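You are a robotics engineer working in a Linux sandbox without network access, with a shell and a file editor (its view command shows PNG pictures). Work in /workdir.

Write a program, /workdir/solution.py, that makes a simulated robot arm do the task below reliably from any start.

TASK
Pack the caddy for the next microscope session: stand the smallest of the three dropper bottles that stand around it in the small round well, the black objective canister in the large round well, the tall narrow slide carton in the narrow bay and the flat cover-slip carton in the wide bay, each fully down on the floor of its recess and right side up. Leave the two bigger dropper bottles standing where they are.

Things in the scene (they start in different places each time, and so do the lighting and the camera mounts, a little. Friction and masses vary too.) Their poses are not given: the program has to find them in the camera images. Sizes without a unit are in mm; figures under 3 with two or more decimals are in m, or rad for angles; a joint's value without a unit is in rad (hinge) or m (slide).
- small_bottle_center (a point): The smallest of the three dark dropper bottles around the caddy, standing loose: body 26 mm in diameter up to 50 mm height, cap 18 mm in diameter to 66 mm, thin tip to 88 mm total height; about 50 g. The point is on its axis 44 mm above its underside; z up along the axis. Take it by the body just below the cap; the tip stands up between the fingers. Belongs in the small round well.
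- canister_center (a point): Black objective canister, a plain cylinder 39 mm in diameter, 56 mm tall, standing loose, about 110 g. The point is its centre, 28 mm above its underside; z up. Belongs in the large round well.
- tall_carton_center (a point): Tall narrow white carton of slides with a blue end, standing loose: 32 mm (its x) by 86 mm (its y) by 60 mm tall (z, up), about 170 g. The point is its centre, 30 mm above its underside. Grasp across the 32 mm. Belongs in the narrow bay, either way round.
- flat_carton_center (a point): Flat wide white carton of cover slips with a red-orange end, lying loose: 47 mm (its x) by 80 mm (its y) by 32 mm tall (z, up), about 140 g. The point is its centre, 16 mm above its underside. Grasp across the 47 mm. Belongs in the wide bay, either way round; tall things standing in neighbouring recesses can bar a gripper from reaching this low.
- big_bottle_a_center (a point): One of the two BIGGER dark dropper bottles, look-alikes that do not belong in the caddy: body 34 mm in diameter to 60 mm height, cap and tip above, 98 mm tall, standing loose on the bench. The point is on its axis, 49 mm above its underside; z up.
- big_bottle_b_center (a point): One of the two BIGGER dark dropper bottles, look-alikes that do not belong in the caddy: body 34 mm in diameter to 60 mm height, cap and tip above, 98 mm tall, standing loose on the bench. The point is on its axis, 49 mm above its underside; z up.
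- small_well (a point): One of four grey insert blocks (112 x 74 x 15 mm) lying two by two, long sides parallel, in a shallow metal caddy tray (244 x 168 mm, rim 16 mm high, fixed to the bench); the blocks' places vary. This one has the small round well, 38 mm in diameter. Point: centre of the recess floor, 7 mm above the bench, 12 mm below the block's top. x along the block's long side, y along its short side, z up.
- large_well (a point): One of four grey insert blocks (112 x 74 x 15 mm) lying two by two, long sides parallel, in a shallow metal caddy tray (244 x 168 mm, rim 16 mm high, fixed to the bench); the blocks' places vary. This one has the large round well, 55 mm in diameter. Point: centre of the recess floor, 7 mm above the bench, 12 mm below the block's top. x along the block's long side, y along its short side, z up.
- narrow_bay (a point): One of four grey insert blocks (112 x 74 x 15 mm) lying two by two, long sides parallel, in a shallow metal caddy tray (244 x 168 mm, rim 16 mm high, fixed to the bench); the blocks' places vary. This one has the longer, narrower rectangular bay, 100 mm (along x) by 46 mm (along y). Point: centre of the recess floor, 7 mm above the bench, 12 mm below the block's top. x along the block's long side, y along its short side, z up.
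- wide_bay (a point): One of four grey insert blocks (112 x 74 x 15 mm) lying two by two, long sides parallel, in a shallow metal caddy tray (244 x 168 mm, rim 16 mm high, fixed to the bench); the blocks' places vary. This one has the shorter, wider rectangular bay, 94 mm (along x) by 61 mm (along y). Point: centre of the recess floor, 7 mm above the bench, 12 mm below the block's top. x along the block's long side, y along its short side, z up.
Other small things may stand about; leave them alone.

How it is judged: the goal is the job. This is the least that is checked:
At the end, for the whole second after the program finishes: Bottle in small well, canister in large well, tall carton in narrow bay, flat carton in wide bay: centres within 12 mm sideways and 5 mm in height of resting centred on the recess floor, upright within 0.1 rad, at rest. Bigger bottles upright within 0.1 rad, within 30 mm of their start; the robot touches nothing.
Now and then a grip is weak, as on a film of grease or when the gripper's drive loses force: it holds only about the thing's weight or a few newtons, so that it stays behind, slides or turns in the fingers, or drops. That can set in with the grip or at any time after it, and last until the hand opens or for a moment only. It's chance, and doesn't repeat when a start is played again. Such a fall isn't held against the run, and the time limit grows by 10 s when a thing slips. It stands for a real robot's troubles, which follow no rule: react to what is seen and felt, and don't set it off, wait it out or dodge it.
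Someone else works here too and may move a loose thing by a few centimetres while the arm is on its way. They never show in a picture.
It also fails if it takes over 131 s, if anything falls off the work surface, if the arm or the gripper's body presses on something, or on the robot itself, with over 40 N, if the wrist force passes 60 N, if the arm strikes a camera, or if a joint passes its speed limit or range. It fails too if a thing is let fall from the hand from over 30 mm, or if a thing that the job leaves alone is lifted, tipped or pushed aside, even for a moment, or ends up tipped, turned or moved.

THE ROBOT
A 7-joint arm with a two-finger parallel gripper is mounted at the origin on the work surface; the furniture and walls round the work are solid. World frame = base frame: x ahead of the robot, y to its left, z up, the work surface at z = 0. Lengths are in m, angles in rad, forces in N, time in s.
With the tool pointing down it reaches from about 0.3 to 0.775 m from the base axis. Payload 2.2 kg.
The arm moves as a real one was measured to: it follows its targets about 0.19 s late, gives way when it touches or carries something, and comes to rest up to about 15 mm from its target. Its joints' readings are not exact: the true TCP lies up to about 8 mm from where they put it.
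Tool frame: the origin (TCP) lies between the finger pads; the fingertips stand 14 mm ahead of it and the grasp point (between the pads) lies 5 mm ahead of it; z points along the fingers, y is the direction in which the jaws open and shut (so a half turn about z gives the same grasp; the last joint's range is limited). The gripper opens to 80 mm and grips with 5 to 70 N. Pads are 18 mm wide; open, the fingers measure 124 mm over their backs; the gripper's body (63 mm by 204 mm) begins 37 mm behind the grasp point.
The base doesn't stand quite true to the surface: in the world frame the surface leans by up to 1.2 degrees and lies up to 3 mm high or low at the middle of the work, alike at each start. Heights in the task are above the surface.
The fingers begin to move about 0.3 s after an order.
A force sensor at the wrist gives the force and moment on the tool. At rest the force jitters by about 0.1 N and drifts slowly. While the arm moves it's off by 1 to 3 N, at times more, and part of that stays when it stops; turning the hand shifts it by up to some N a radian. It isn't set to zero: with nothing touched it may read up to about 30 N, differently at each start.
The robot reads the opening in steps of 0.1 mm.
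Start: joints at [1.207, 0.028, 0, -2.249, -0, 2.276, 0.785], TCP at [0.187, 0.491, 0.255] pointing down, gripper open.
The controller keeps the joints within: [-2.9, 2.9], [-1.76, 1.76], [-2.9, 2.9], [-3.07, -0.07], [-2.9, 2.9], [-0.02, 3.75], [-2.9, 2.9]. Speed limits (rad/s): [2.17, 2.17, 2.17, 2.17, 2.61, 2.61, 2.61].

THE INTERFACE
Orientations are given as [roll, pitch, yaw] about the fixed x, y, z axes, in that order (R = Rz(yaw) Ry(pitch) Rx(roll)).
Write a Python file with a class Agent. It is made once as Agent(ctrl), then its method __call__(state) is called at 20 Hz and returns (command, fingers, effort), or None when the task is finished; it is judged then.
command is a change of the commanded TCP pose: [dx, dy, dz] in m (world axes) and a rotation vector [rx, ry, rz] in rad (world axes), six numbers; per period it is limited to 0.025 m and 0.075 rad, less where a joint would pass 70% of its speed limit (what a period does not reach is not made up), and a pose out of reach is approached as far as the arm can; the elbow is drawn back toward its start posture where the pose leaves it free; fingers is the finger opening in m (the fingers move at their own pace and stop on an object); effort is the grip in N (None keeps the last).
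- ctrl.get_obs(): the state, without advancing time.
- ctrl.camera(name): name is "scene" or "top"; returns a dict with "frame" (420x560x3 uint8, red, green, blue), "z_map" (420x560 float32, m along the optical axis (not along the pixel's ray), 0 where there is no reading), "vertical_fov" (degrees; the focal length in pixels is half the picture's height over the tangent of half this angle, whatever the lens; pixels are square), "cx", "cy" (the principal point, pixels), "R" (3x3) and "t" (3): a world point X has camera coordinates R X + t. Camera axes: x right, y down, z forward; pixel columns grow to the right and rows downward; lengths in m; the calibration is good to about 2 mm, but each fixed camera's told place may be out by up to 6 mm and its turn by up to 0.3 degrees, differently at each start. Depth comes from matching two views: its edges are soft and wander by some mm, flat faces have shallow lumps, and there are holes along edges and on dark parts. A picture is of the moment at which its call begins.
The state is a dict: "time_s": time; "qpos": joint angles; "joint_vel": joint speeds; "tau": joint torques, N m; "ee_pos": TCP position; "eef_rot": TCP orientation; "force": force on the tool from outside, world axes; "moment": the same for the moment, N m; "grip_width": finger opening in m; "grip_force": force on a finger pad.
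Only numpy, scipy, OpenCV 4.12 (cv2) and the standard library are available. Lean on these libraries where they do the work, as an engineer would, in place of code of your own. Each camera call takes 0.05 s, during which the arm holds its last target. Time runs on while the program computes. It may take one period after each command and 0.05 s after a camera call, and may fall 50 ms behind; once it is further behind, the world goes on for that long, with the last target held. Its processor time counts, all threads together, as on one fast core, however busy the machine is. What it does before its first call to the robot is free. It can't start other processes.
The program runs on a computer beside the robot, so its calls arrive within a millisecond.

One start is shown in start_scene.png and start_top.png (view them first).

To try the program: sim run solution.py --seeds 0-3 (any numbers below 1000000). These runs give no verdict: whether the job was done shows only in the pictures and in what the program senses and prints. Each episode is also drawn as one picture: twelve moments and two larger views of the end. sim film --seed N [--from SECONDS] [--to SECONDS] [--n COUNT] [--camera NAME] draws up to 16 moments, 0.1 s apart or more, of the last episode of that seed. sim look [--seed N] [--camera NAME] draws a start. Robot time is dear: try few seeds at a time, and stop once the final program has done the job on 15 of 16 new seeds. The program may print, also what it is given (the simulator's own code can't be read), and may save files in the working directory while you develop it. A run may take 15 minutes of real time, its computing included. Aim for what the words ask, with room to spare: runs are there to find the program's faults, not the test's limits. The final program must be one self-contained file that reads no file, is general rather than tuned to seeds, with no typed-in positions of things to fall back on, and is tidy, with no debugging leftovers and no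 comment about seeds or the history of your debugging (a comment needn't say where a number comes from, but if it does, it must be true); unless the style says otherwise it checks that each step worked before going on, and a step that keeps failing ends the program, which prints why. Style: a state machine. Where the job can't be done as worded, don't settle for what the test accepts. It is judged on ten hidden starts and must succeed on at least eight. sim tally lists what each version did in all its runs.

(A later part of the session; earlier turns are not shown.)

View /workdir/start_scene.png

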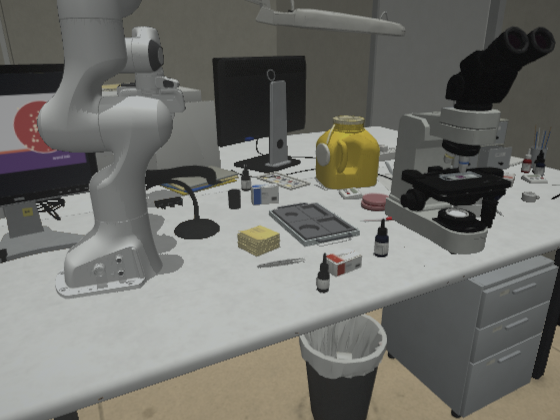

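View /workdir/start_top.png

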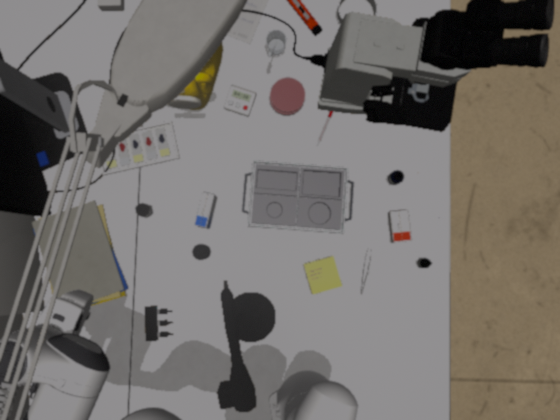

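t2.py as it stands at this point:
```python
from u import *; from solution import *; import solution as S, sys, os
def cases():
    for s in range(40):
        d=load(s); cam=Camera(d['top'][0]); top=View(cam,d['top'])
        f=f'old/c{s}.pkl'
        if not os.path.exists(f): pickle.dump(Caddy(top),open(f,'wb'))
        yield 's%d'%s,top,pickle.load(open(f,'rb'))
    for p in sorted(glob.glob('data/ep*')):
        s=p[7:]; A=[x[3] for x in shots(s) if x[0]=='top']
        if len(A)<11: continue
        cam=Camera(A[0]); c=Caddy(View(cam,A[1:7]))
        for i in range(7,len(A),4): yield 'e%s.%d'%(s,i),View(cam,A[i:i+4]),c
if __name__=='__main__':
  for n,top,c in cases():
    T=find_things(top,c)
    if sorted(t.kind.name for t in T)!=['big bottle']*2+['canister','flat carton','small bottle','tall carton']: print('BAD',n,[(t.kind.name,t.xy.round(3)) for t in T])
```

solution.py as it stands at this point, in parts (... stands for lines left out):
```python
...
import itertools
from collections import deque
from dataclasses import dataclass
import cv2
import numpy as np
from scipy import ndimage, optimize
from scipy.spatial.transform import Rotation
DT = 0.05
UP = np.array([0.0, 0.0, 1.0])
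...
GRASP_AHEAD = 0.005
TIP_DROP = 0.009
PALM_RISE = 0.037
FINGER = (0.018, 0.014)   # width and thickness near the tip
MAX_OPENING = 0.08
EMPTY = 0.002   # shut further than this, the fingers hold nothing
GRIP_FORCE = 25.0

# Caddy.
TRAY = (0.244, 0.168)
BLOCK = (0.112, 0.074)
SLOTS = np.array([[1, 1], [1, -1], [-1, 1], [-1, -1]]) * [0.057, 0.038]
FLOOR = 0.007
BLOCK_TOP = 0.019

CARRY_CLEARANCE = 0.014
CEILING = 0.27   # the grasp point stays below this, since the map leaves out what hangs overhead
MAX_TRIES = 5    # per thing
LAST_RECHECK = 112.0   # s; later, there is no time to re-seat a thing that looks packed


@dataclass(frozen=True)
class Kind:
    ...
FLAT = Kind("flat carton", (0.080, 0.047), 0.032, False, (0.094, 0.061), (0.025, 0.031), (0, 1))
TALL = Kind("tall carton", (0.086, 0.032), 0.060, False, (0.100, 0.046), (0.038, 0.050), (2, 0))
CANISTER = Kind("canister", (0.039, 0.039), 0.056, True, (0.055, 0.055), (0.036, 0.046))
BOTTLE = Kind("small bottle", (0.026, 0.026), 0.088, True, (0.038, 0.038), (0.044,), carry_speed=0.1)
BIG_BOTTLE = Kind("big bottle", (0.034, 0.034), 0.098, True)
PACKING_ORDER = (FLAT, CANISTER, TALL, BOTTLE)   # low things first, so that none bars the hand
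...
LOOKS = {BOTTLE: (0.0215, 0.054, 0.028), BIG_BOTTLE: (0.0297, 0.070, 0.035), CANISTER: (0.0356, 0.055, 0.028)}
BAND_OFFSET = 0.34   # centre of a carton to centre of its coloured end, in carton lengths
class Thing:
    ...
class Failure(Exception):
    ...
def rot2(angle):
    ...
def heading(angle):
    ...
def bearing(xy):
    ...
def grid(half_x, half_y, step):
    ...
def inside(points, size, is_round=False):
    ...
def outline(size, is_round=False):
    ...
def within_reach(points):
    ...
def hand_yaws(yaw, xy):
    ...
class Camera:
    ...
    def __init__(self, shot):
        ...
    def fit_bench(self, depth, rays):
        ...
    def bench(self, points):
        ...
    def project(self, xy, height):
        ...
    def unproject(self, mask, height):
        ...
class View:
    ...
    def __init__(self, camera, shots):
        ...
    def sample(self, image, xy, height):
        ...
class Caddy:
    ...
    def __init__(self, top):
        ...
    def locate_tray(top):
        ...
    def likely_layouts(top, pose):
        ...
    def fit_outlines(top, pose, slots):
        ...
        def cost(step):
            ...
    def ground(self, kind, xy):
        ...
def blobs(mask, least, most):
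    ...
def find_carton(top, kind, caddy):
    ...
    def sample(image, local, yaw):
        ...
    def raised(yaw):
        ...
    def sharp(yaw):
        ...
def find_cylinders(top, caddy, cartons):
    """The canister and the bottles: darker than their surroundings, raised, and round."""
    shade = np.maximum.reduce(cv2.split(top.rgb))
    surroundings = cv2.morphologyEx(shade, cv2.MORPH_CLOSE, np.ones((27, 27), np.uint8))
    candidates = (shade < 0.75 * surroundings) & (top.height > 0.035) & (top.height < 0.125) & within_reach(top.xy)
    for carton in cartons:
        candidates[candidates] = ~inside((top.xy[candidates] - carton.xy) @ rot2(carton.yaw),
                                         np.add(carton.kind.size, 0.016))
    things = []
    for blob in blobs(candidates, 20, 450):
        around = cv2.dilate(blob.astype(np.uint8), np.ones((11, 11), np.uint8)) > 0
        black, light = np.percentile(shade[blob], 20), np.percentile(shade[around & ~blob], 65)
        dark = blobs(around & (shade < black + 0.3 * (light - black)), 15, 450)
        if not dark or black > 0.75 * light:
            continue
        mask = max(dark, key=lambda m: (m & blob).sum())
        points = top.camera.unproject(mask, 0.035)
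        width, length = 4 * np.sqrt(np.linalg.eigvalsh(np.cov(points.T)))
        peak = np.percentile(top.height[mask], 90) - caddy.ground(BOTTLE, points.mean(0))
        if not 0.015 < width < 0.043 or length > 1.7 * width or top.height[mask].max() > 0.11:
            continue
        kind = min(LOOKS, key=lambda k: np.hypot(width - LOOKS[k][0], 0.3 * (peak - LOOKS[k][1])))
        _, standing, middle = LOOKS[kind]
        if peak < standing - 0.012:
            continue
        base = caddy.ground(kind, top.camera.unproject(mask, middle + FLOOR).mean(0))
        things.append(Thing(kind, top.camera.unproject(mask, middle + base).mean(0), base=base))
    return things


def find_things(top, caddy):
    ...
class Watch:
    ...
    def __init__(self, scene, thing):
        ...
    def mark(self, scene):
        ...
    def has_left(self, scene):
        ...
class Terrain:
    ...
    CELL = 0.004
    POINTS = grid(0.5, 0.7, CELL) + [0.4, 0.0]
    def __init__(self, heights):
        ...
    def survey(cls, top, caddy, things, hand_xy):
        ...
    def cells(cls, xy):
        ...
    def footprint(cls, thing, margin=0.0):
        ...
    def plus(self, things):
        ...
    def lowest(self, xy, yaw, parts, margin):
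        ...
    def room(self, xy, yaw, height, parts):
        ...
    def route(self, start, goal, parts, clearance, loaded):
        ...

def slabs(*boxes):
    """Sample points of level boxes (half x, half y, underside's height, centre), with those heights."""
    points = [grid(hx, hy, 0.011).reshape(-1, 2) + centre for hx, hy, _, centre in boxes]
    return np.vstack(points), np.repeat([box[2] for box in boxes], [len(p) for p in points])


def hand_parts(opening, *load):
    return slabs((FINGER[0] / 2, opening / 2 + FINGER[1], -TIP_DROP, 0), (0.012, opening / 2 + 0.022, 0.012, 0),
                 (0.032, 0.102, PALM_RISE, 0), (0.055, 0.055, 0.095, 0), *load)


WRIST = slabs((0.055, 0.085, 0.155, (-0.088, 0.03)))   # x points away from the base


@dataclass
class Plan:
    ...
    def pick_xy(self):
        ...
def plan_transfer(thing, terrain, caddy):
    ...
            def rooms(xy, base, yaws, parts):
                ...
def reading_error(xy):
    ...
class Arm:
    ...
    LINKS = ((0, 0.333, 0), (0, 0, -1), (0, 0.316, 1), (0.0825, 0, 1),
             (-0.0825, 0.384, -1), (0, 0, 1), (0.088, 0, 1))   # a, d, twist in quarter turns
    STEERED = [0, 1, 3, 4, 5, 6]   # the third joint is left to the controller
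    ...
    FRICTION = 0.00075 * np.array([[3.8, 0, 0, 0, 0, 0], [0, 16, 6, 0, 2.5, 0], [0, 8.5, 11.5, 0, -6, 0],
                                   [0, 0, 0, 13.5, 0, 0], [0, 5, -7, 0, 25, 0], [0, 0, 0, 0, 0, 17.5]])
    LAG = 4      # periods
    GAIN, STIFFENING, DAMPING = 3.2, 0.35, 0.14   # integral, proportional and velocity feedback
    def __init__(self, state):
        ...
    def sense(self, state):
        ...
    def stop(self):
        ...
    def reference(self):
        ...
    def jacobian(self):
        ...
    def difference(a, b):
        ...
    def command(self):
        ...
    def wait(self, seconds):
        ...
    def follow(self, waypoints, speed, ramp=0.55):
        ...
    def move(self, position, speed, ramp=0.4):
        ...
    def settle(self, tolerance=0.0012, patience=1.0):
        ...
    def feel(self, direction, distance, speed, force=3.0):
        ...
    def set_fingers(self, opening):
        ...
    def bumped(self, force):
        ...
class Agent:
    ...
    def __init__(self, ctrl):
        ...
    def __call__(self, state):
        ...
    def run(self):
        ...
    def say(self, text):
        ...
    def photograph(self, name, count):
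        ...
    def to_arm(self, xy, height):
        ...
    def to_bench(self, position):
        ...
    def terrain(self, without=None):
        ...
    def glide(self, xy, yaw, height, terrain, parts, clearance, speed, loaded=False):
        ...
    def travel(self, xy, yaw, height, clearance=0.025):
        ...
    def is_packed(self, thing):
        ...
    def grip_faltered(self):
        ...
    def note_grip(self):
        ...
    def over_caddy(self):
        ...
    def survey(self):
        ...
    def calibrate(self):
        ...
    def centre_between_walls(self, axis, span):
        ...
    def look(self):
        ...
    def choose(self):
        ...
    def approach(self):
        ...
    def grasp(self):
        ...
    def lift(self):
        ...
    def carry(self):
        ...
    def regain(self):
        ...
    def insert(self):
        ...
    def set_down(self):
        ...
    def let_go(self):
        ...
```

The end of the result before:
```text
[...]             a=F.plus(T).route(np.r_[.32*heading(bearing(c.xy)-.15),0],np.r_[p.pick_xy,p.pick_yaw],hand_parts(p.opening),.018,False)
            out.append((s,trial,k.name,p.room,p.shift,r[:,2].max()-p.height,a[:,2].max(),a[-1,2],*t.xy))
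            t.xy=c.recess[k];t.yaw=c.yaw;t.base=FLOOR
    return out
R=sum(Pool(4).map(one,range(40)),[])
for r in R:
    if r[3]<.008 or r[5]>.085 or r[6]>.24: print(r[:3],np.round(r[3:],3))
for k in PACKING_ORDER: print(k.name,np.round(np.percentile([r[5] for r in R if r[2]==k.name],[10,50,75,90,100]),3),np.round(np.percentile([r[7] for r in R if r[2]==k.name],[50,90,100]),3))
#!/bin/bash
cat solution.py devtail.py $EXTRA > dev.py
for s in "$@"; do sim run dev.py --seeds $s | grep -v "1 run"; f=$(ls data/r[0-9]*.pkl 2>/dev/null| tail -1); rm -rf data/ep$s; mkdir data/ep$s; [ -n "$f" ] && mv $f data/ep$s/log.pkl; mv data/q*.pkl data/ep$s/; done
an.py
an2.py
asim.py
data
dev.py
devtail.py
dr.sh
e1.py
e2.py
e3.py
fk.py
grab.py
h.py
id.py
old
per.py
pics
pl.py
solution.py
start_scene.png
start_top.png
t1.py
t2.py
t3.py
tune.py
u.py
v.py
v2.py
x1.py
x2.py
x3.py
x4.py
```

```bash
cd /workdir && rm -f old/c*.pkl; cat > t4.py <<'E'
from t2 import *
R=[]
for n,top,c in cases():
    if not n.startswith('s') and n!='e5.7': continue
    T=find_things(top,c)
    for t in T: R.append((t.kind.name,np.linalg.norm(t.xy-c.xy),np.linalg.norm(t.xy),*t.xy))
    if n=='e5.7':
        print([(t.kind.name,t.xy.round(3),np.linalg.norm(t.xy-c.xy)) for t in T])
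        cv2.imwrite('pics/e57.png',cv2.resize(top.rgb[...,::-1].astype(np.uint8),None,fx=2,fy=2))
        print(top.camera.project(np.array([.216,.663]),np.array(0.03)))
for k in set(r[0] for r in R):
    A=np.array([r[1:] for r in R if r[0]==k]); print(k,A.min(0).round(3),np.percentile(A,95,axis=0).round(3),A.max(0).round(3))
E
python3 t4.py; OMP_NUM_THREADS=1 python3 t3.py
```

```text
[('flat carton', array([0.464, 0.255]), np.float64(0.2322313685326192)), ('tall carton', array([ 0.437, -0.222]), np.float64(0.2711862832735659)), ('big bottle', array([ 0.554, -0.217]), np.float64(0.2504450620878281)), ('big bottle', array([0.424, 0.413]), np.float64(0.3952559601632631)), ('canister', array([0.353, 0.28 ]), np.float64(0.3038596393050929)), ('small bottle', array([ 0.332, -0.274]), np.float64(0.3650250888012192)), ('small bottle', array([0.216, 0.663]), np.float64(0.7045243695504184))]
[ 40.42157523 308.95071374]
small bottle [ 0.21   0.429  0.216 -0.284] [0.369 0.596 0.556 0.278] [0.705 0.697 0.562 0.663]
canister [ 0.209  0.434  0.329 -0.301] [0.372 0.596 0.558 0.287] [0.376 0.601 0.566 0.29 ]
tall carton [ 0.222  0.481  0.428 -0.231] [0.271 0.542 0.468 0.277] [0.275 0.543 0.469 0.279]
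flat carton [ 0.226  0.481  0.433 -0.237] [0.278 0.54  0.468 0.274] [0.286 0.549 0.473 0.28 ]
big bottle [ 0.214  0.427  0.325 -0.3  ] [0.431 0.624 0.554 0.437] [0.443 0.646 0.566 0.443]
(0, 3, 'tall carton') [0.012 0.    0.102 0.094 0.087 0.468 0.264]
(5, 2, 'small bottle') [-1.     0.     0.054  0.144  0.144  0.587 -0.217]
(8, 2, 'tall carton') [0.016 0.    0.102 0.087 0.087 0.453 0.262]
(13, 2, 'small bottle') [-1.     0.     0.051  0.115  0.115  0.59  -0.218]
(16, 3, 'flat carton') [0.016 0.01  0.102 0.094 0.062 0.456 0.266]
(19, 2, 'small bottle') [ 0.004  0.     0.053  0.115  0.115  0.572 -0.228]
(20, 3, 'flat carton') [0.012 0.    0.102 0.079 0.079 0.457 0.271]
(23, 3, 'small bottle') [ 0.004  0.     0.056  0.115  0.115  0.579 -0.211]
(26, 3, 'tall carton') [0.016 0.01  0.102 0.094 0.087 0.446 0.26 ]
(28, 2, 'flat carton') [0.016 0.    0.102 0.072 0.059 0.471 0.264]
(31, 1, 'small bottle') [0.004 0.    0.053 0.115 0.115 0.333 0.255]
flat carton [0.033 0.033 0.033 0.033 0.102] [0.059 0.059 0.079]
canister [0.033 0.033 0.033 0.033 0.053] [0.083 0.083 0.083]
tall carton [0.033 0.033 0.053 0.053 0.102] [0.087 0.087 0.087]
small bottle [0.033 0.033 0.053 0.053 0.081] [0.115 0.115 0.144]
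```

View /workdir/pics/e57.png

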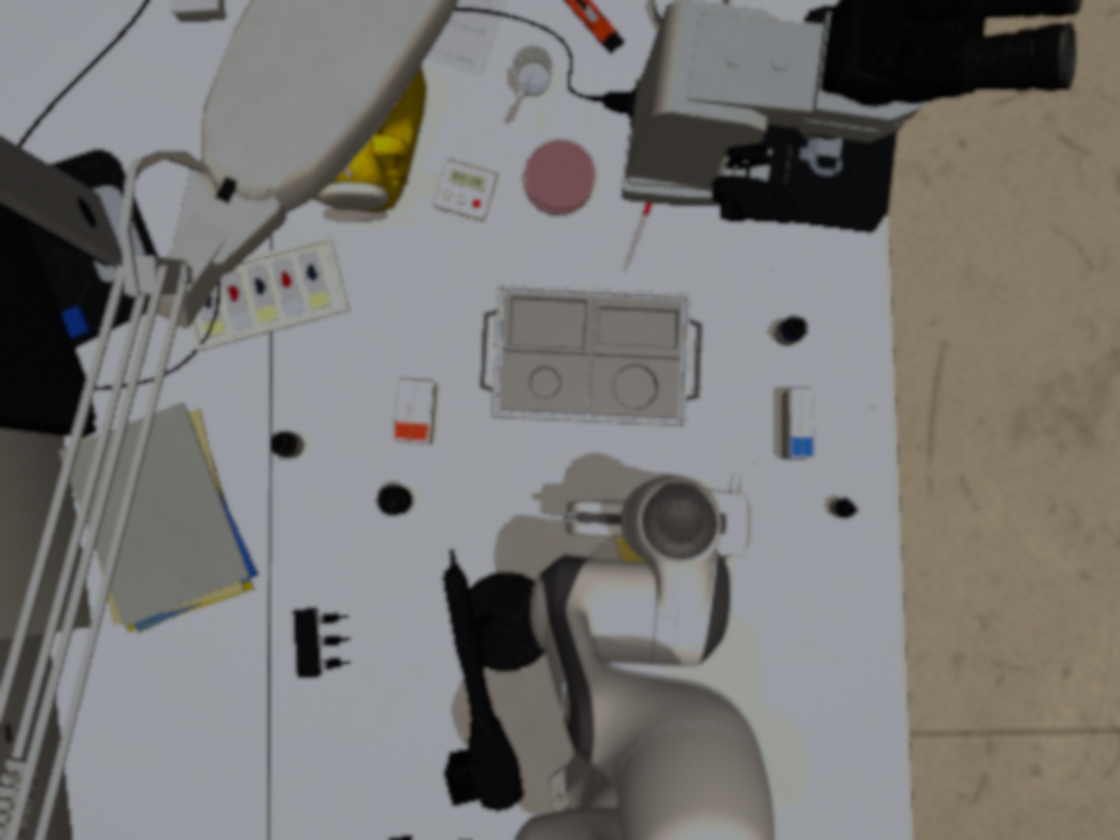

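```bash
cd /workdir && python3 - <<'E'
s=open('solution.py').read()
s=s.replace("""    candidates = (shade < 0.75 * surroundings) & (top.height > 0.035) & (top.height < 0.125) & within_reach(top.xy)
""","""    candidates = (shade < 0.75 * surroundings) & (top.height > 0.035) & (top.height < 0.125) & within_reach(top.xy)
    candidates[candidates] = np.linalg.norm(top.xy[candidates] - caddy.xy, axis=1) < AROUND_CADDY
""")
s=s.replace("""BLOCK_TOP = 0.019
""","""BLOCK_TOP = 0.019
AROUND_CADDY = 0.55   # dark shapes further off than this are clutter
""",1)
open('solution.py','w').write(s)
E
cat > t5.py <<'E'
from t2 import *
import matplotlib; matplotlib.use('Agg'); import matplotlib.pyplot as plt
fig,ax=plt.subplots(1,2,figsize=(16,8))
for a,(s,xy) in zip(ax,((5,(.587,-.217)),(13,(.59,-.218)))):
    d=load(s); cam=Camera(d['top'][0]); top=View(cam,d['top']); c=pickle.load(open(f'old/c{s}.pkl','rb')); T=find_things(top,c); F=Terrain.survey(top,c,T,np.array([.187,.491]))
    ter=F.plus([t for t in T if t.kind is BIG_BOTTLE])
    im=a.imshow(ter.heights,extent=(-.1,.9,-.7,.7),origin='lower',vmin=0,vmax=.3); a.set_xlim(.4,.85);a.set_ylim(-.45,0); a.plot(*xy,'r+')
    print([(round(np.degrees(y)),ter.lowest(np.array(xy),y,hand_parts(.066),0)[0].round(3)) for y in np.radians(np.arange(-75,106,15))])
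plt.colorbar(im); plt.savefig('pics/t5.png')
E
python3 t5.py; python3 t2.py | cut -c1-60
```

```text
BAD e10.31 [('flat carton', array([ 0.494, -0.038])), ('tall
BAD e10.35 [('flat carton', array([ 0.494, -0.039])), ('tall
BAD e10.39 [('flat carton', array([ 0.494, -0.038])), ('tall
BAD e11.39 [('flat carton', array([0.467, 0.08 ])), ('tall c
BAD e11.43 [('flat carton', array([0.467, 0.08 ])), ('tall c
BAD e11.47 [('flat carton', array([0.467, 0.08 ])), ('tall c
Traceback (most recent call last):
  File "/workdir/t5.py", line 2, in <module>
    import matplotlib; matplotlib.use('Agg'); import matplotlib.pyplot as plt
    ^^^^^^^^^^^^^^^^^
ModuleNotFoundError: No module named 'matplotlib'
```

```bash
cd /workdir && cat > t5.py <<'E'
from t2 import *
O=[]
for (s,xy) in ((5,(.587,-.217)),(13,(.59,-.218))):
    d=load(s); cam=Camera(d['top'][0]); top=View(cam,d['top']); c=pickle.load(open(f'old/c{s}.pkl','rb')); T=find_things(top,c); F=Terrain.survey(top,c,T,np.array([.187,.491]))
    ter=F.plus([t for t in T if t.kind is BIG_BOTTLE])
    im=cv2.applyColorMap(np.uint8(np.clip(ter.heights/.3,0,1)*255),cv2.COLORMAP_JET); r,cc=Terrain.cells(np.array(xy)); im[r,cc]=255
    O.append(cv2.resize(im[60:180,120:240][::-1],None,fx=5,fy=5,interpolation=0))
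    print([(round(np.degrees(y)),ter.lowest(np.array(xy),y,hand_parts(.066),0)[0].round(3)) for y in np.radians(np.arange(-75,106,15))])
    print(np.round(ter.heights[r-20:r+21:4,cc:cc+26:2]*1000).astype(int))
cv2.imwrite('pics/t5.png',np.hstack(O))
E
python3 t5.py
```

View /workdir/pics/t5.png

```text
[(-75, np.float64(0.146)), (-60, np.float64(0.146)), (-45, np.float64(0.146)), (-30, np.float64(0.142)), (-15, np.float64(0.072)), (0, np.float64(0.081)), (15, np.float64(0.126)), (30, np.float64(0.142)), (45, np.float64(0.142)), (60, np.float64(0.142)), (75, np.float64(0.143)), (90, np.float64(0.145)), (105, np.float64(0.146))]
[[  0   0   0   0   0   0   0 175 175 177 177 177 176]
 [  0   0   0   0   0   0 163 176 179 179 179 178 177]
 [  0   0   0   0   0   0   0 175 177 178 178 177 176]
 [  0   0   0   0   0   0   0 165 170 175 176 176 178]
 [  0   0   0   0   0   0   0   0 160 175 175 176 178]
 [  0   0   0   0   0   0   0   0 163 177 178 178 178]
 [  0   0   0   0   0   0   0   0 167 180 180 181 181]
 [  0   0   0   0   0   0   0   0   0 180 180 182 182]
 [  0   0   0   0   0   0   0   0   0 175 182 183 183]
 [  0   0   0   0   0   0   0   0   0 172 183 183 183]
 [  0   0   0   0   0   0   0   0   0   0 180 180 180]]
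[(-75, np.float64(0.155)), (-60, np.float64(0.146)), (-45, np.float64(0.146)), (-30, np.float64(0.146)), (-15, np.float64(0.076)), (0, np.float64(0.073)), (15, np.float64(0.135)), (30, np.float64(0.141)), (45, np.float64(0.142)), (60, np.float64(0.156)), (75, np.float64(0.156)), (90, np.float64(0.156)), (105, np.float64(0.155))]
[[  0   0   0   0   0   0   0   0 176 177 178 179 179]
 [  0   0   0   0   0   0   0 172 176 178 178 179 179]
 [  0   0   0   0   0   0   0   0 174 175 176 177 177]
 [  0   0   0   0   0   0   0 158 175 176 176 177 177]
 [  0   0   0   0   0   0   0 168 176 177 177 177 177]
 [  0   0   0   0   0   0   0 168 176 177 177 177 177]
 [  0   0   0   0   0   0   0   0 162 176 179 179 179]
 [  0   0   0   0   0   0   0   0   0 178 180 180 180]
 [  0   0   0   0   0   0   0   0   0 178 181 182 182]
 [  0   0   0   0   0   0   0   0   0 180 183 183 183]
 [  0   0   0   0   0   0   0   0 166 179 183 183 183]]
```

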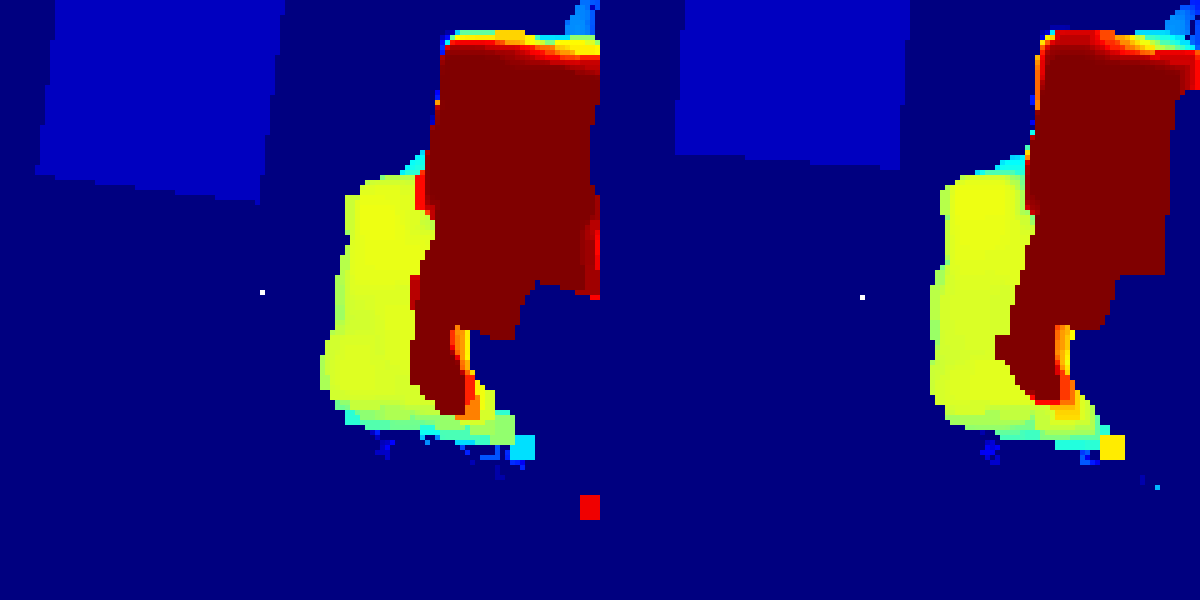

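```bash
cd /workdir && python3 - <<'E'
s=open('solution.py').read()
s=s.replace("""def hand_parts(opening, *load):
    return slabs((FINGER[0] / 2, opening / 2 + FINGER[1], -TIP_DROP, 0), (0.012, opening / 2 + 0.022, 0.012, 0),
                 (0.032, 0.102, PALM_RISE, 0), (0.055, 0.055, 0.095, 0), *load)
""","""def hand_parts(opening, *load):
    fingers = (FINGER[0] / 2, opening / 2 + FINGER[1], -TIP_DROP, 0), (0.012, opening / 2 + 0.022, 0.012, 0)
    flange = (0.05, 0.025, 0.095, 0), (0.042, 0.05, 0.095, 0)
    return slabs(*fingers, (0.032, 0.102, PALM_RISE, 0), *flange, *load)
""")
open('solution.py','w').write(s)
E
OMP_NUM_THREADS=1 python3 t3.py | grep bottle; awk 'length>120' solution.py; python3 -m pyflakes solution.py 2>&1 | head; sim run solution.py --seeds 200-203
```

```text
(5, 2, 'small bottle') [ 0.004  0.     0.05   0.144  0.144  0.587 -0.217]
(13, 2, 'small bottle') [ 0.     0.     0.051  0.115  0.115  0.59  -0.218]
small bottle [0.033 0.033 0.053 0.053 0.081] [0.115 0.115 0.144]
seed 200: ran (85.84 s, 0.49 s of it while the program computed)
  peaks (forces smoothed over 0.04 s; joint_speed as a share of its limit): {'wrist_N': 14.05, 'joint_speed': 0.6}
  printed:
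      13.8 s  camera to arm: [3.2 6.1 2.4] mm
      15.9 s  fetching the flat carton
      30.4 s  fetching the canister
      43.8 s  fetching the tall carton
      49.9 s  the tall carton is not coming up firmly with the hand
      54.1 s  fetching the tall carton
      67.4 s  fetching the small bottle
      84.3 s  all four are seen in their recesses
seed 201: ran (94.83 s, 0.28 s of it while the program computed)
  peaks (forces smoothed over 0.04 s; joint_speed as a share of its limit): {'wrist_N': 11.39, 'joint_speed': 0.56}
  printed:
      12.7 s  camera to arm: [ 0.8 -2.4  0.4] mm
      14.8 s  fetching the flat carton
      28.1 s  fetching the canister
      35.0 s  the canister slipped or caught on something
      39.9 s  fetching the canister
      53.2 s  fetching the tall carton
      59.2 s  the tall carton is not coming up firmly with the hand
      63.7 s  fetching the tall carton
      77.4 s  fetching the small bottle
      93.3 s  all four are seen in their recesses
seed 202: ran (76.53 s, 0.42 s of it while the program computed)
  peaks (forces smoothed over 0.04 s; joint_speed as a share of its limit): {'wrist_N': 10.3, 'joint_speed': 0.59}
  printed:
      14.3 s  camera to arm: [-3.2  1.7  2.5] mm
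      16.6 s  fetching the flat carton
      31.7 s  fetching the canister
      46.2 s  fetching the tall carton
      59.0 s  fetching the small bottle
      75.0 s  all four are seen in their recesses
seed 203: ran (77.73 s, 0.48 s of it while the program computed)
  peaks (forces smoothed over 0.04 s; joint_speed as a share of its limit): {'wrist_N': 11.33, 'joint_speed': 0.56}; upsets: ['small_bottle was moved 23 mm at 2.0 s']
  printed:
      13.5 s  camera to arm: [ 1.1 -6.9  0.1] mm
      15.7 s  fetching the flat carton
      29.4 s  fetching the canister
      43.3 s  fetching the tall carton
      57.8 s  fetching the small bottle
      76.2 s  all four are seen in their recesses
seed 200 drawn, picture: /workdir/pics/film_63_200.png
seed 201 drawn, picture: /workdir/pics/film_63_201.png
seed 202 drawn, picture: /workdir/pics/film_63_202.png
seed 203 drawn, picture: /workdir/pics/film_63_203.png
4 run
```

View /workdir/pics/film_63_200.png

View /workdir/pics/film_63_201.png

View /workdir/pics/film_63_202.png

View /workdir/pics/film_63_203.png

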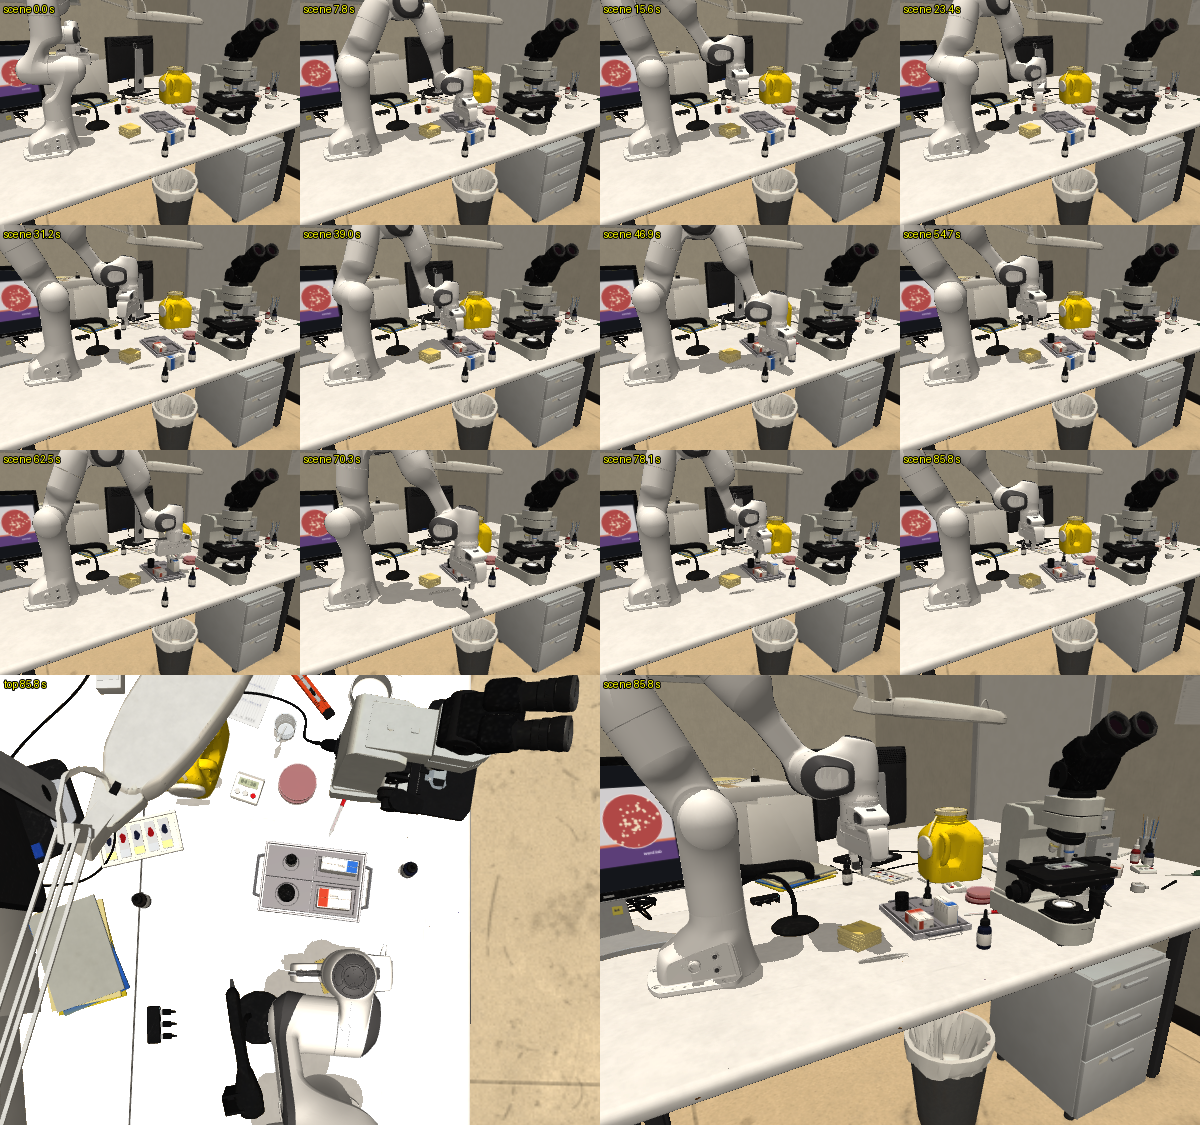

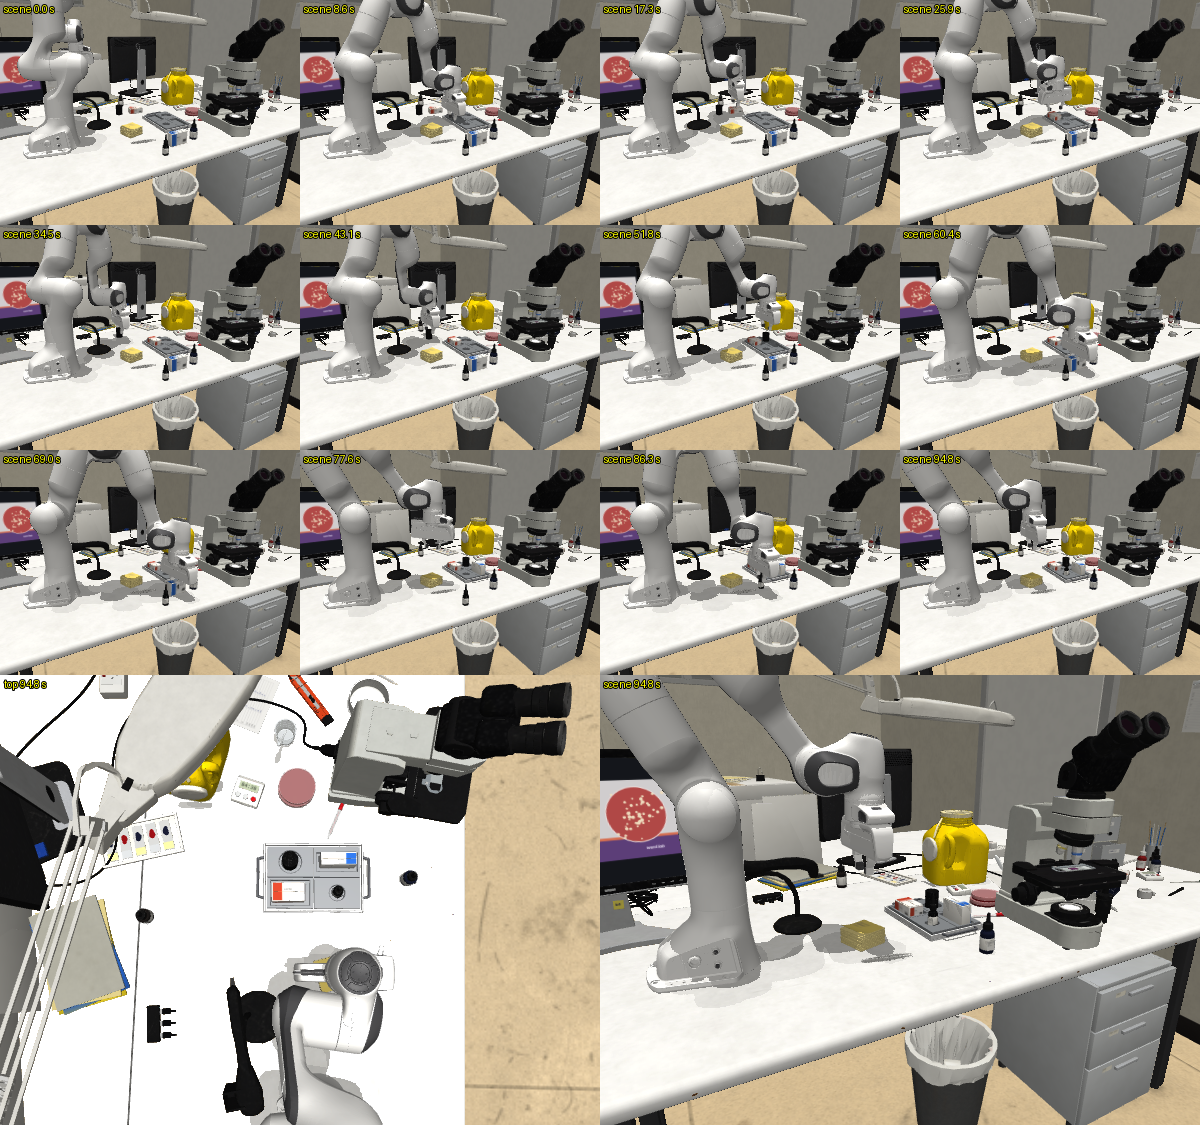

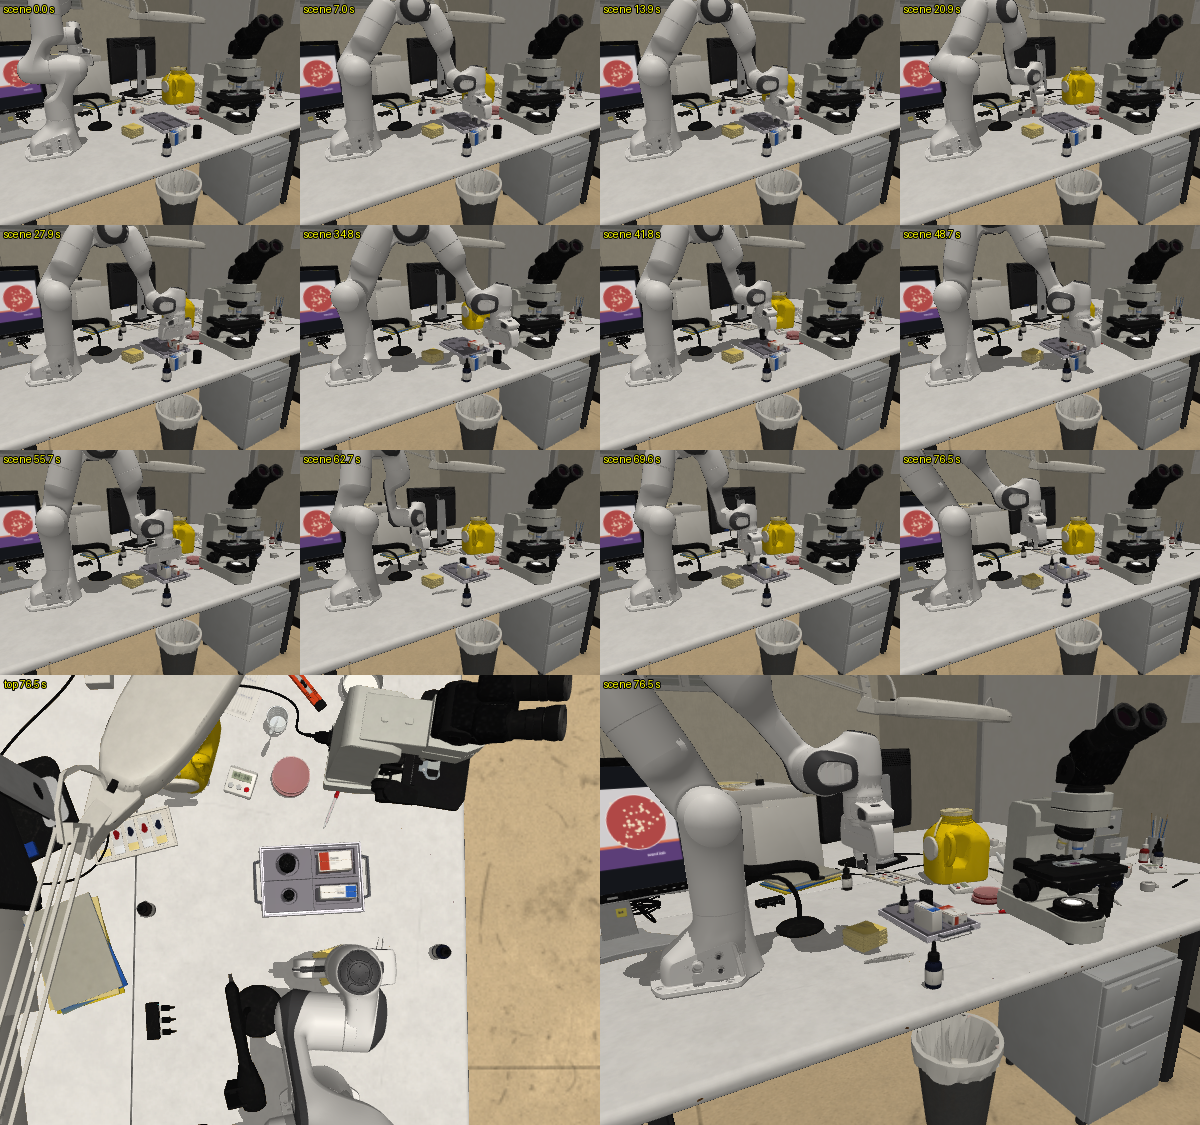

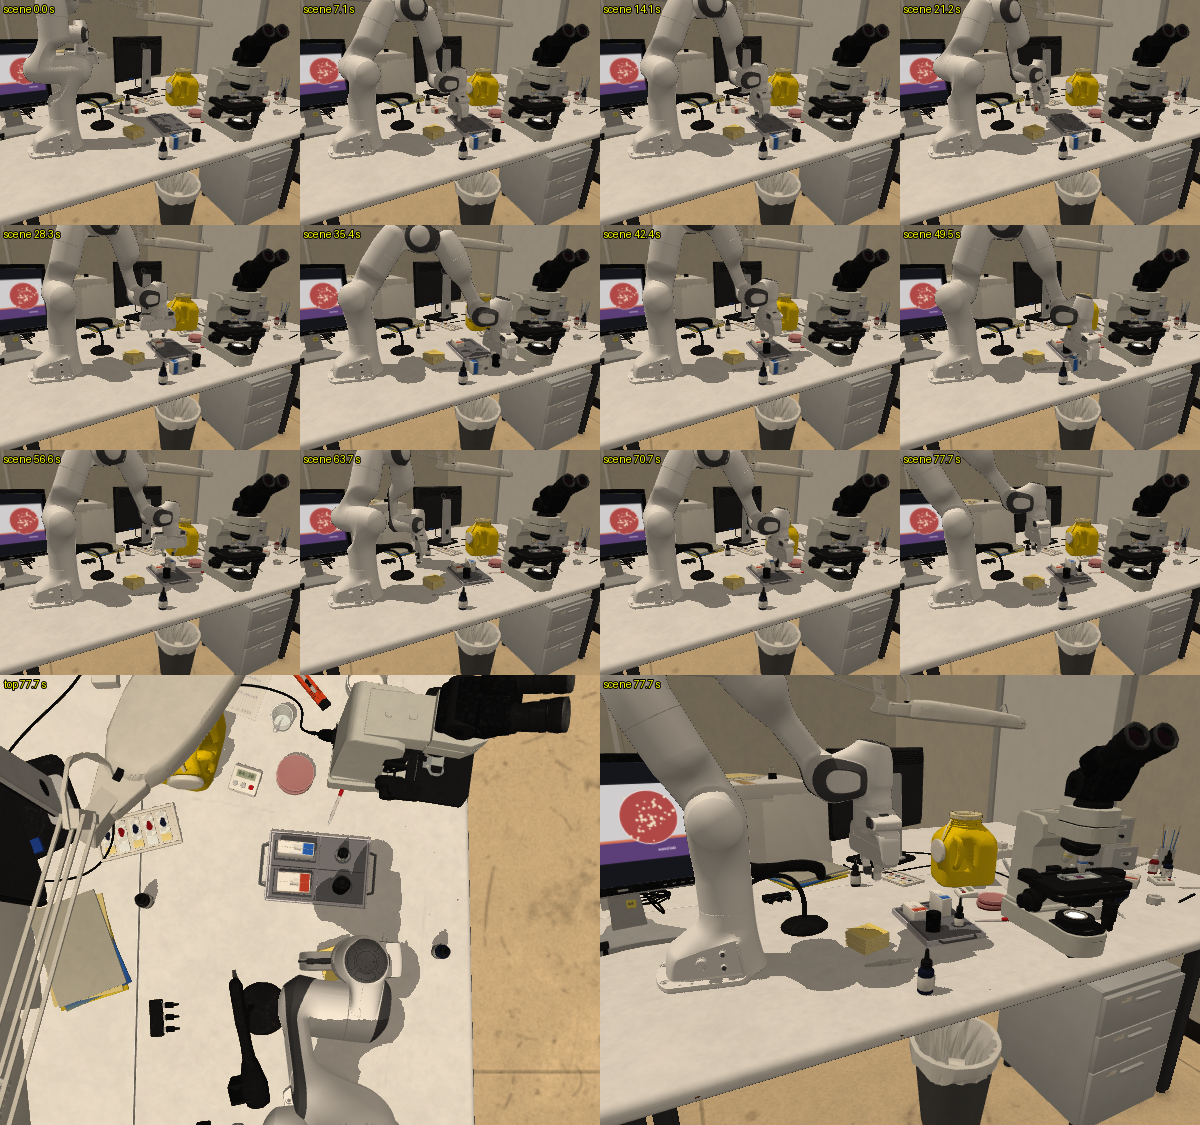

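```bash
cd /workdir && sim film --seed 201 --from 33.5 --to 37 --n 8; sim film --seed 200 --from 48.4 --to 51 --n 8; sim tally | tail -8
```

```text
picture: /workdir/pics/part_1_201.png
picture: /workdir/pics/part_2_200.png
version 7, dev.py: 1 runs, on seeds 3; peak wrist force 2 N, highest fall 0 mm, largest shift of a thing to be left alone 0 mm
version 8, dev.py: 1 runs, on seeds 3; peak wrist force 2 N, highest fall 0 mm, largest shift of a thing to be left alone 0 mm
version 9, dev.py: 4 runs, on seeds 2-5; peak wrist force 18 N, highest fall 0 mm, largest shift of a thing to be left alone 1 mm
version 10, dev.py: 4 runs, on seeds 4,6-8; peak wrist force 14 N, highest fall 0 mm, largest shift of a thing to be left alone 1 mm
version 11, dev.py: 1 runs, on seeds 9; peak wrist force 10 N, highest fall 0 mm, largest shift of a thing to be left alone 0 mm
version 12, dev.py: 1 runs, on seeds 10; peak wrist force 15 N, highest fall 12 mm, largest shift of a thing to be left alone 0 mm
version 13, dev.py: 1 runs, on seeds 11; peak wrist force 12 N, highest fall 28 mm, largest shift of a thing to be left alone 1 mm
version 14, solution.py as it stands: 4 runs, on seeds 200-203; peak wrist force 14 N, highest fall 0 mm, largest shift of a thing to be left alone 0 mm
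```

View /workdir/pics/part_1_201.png

View /workdir/pics/part_2_200.png

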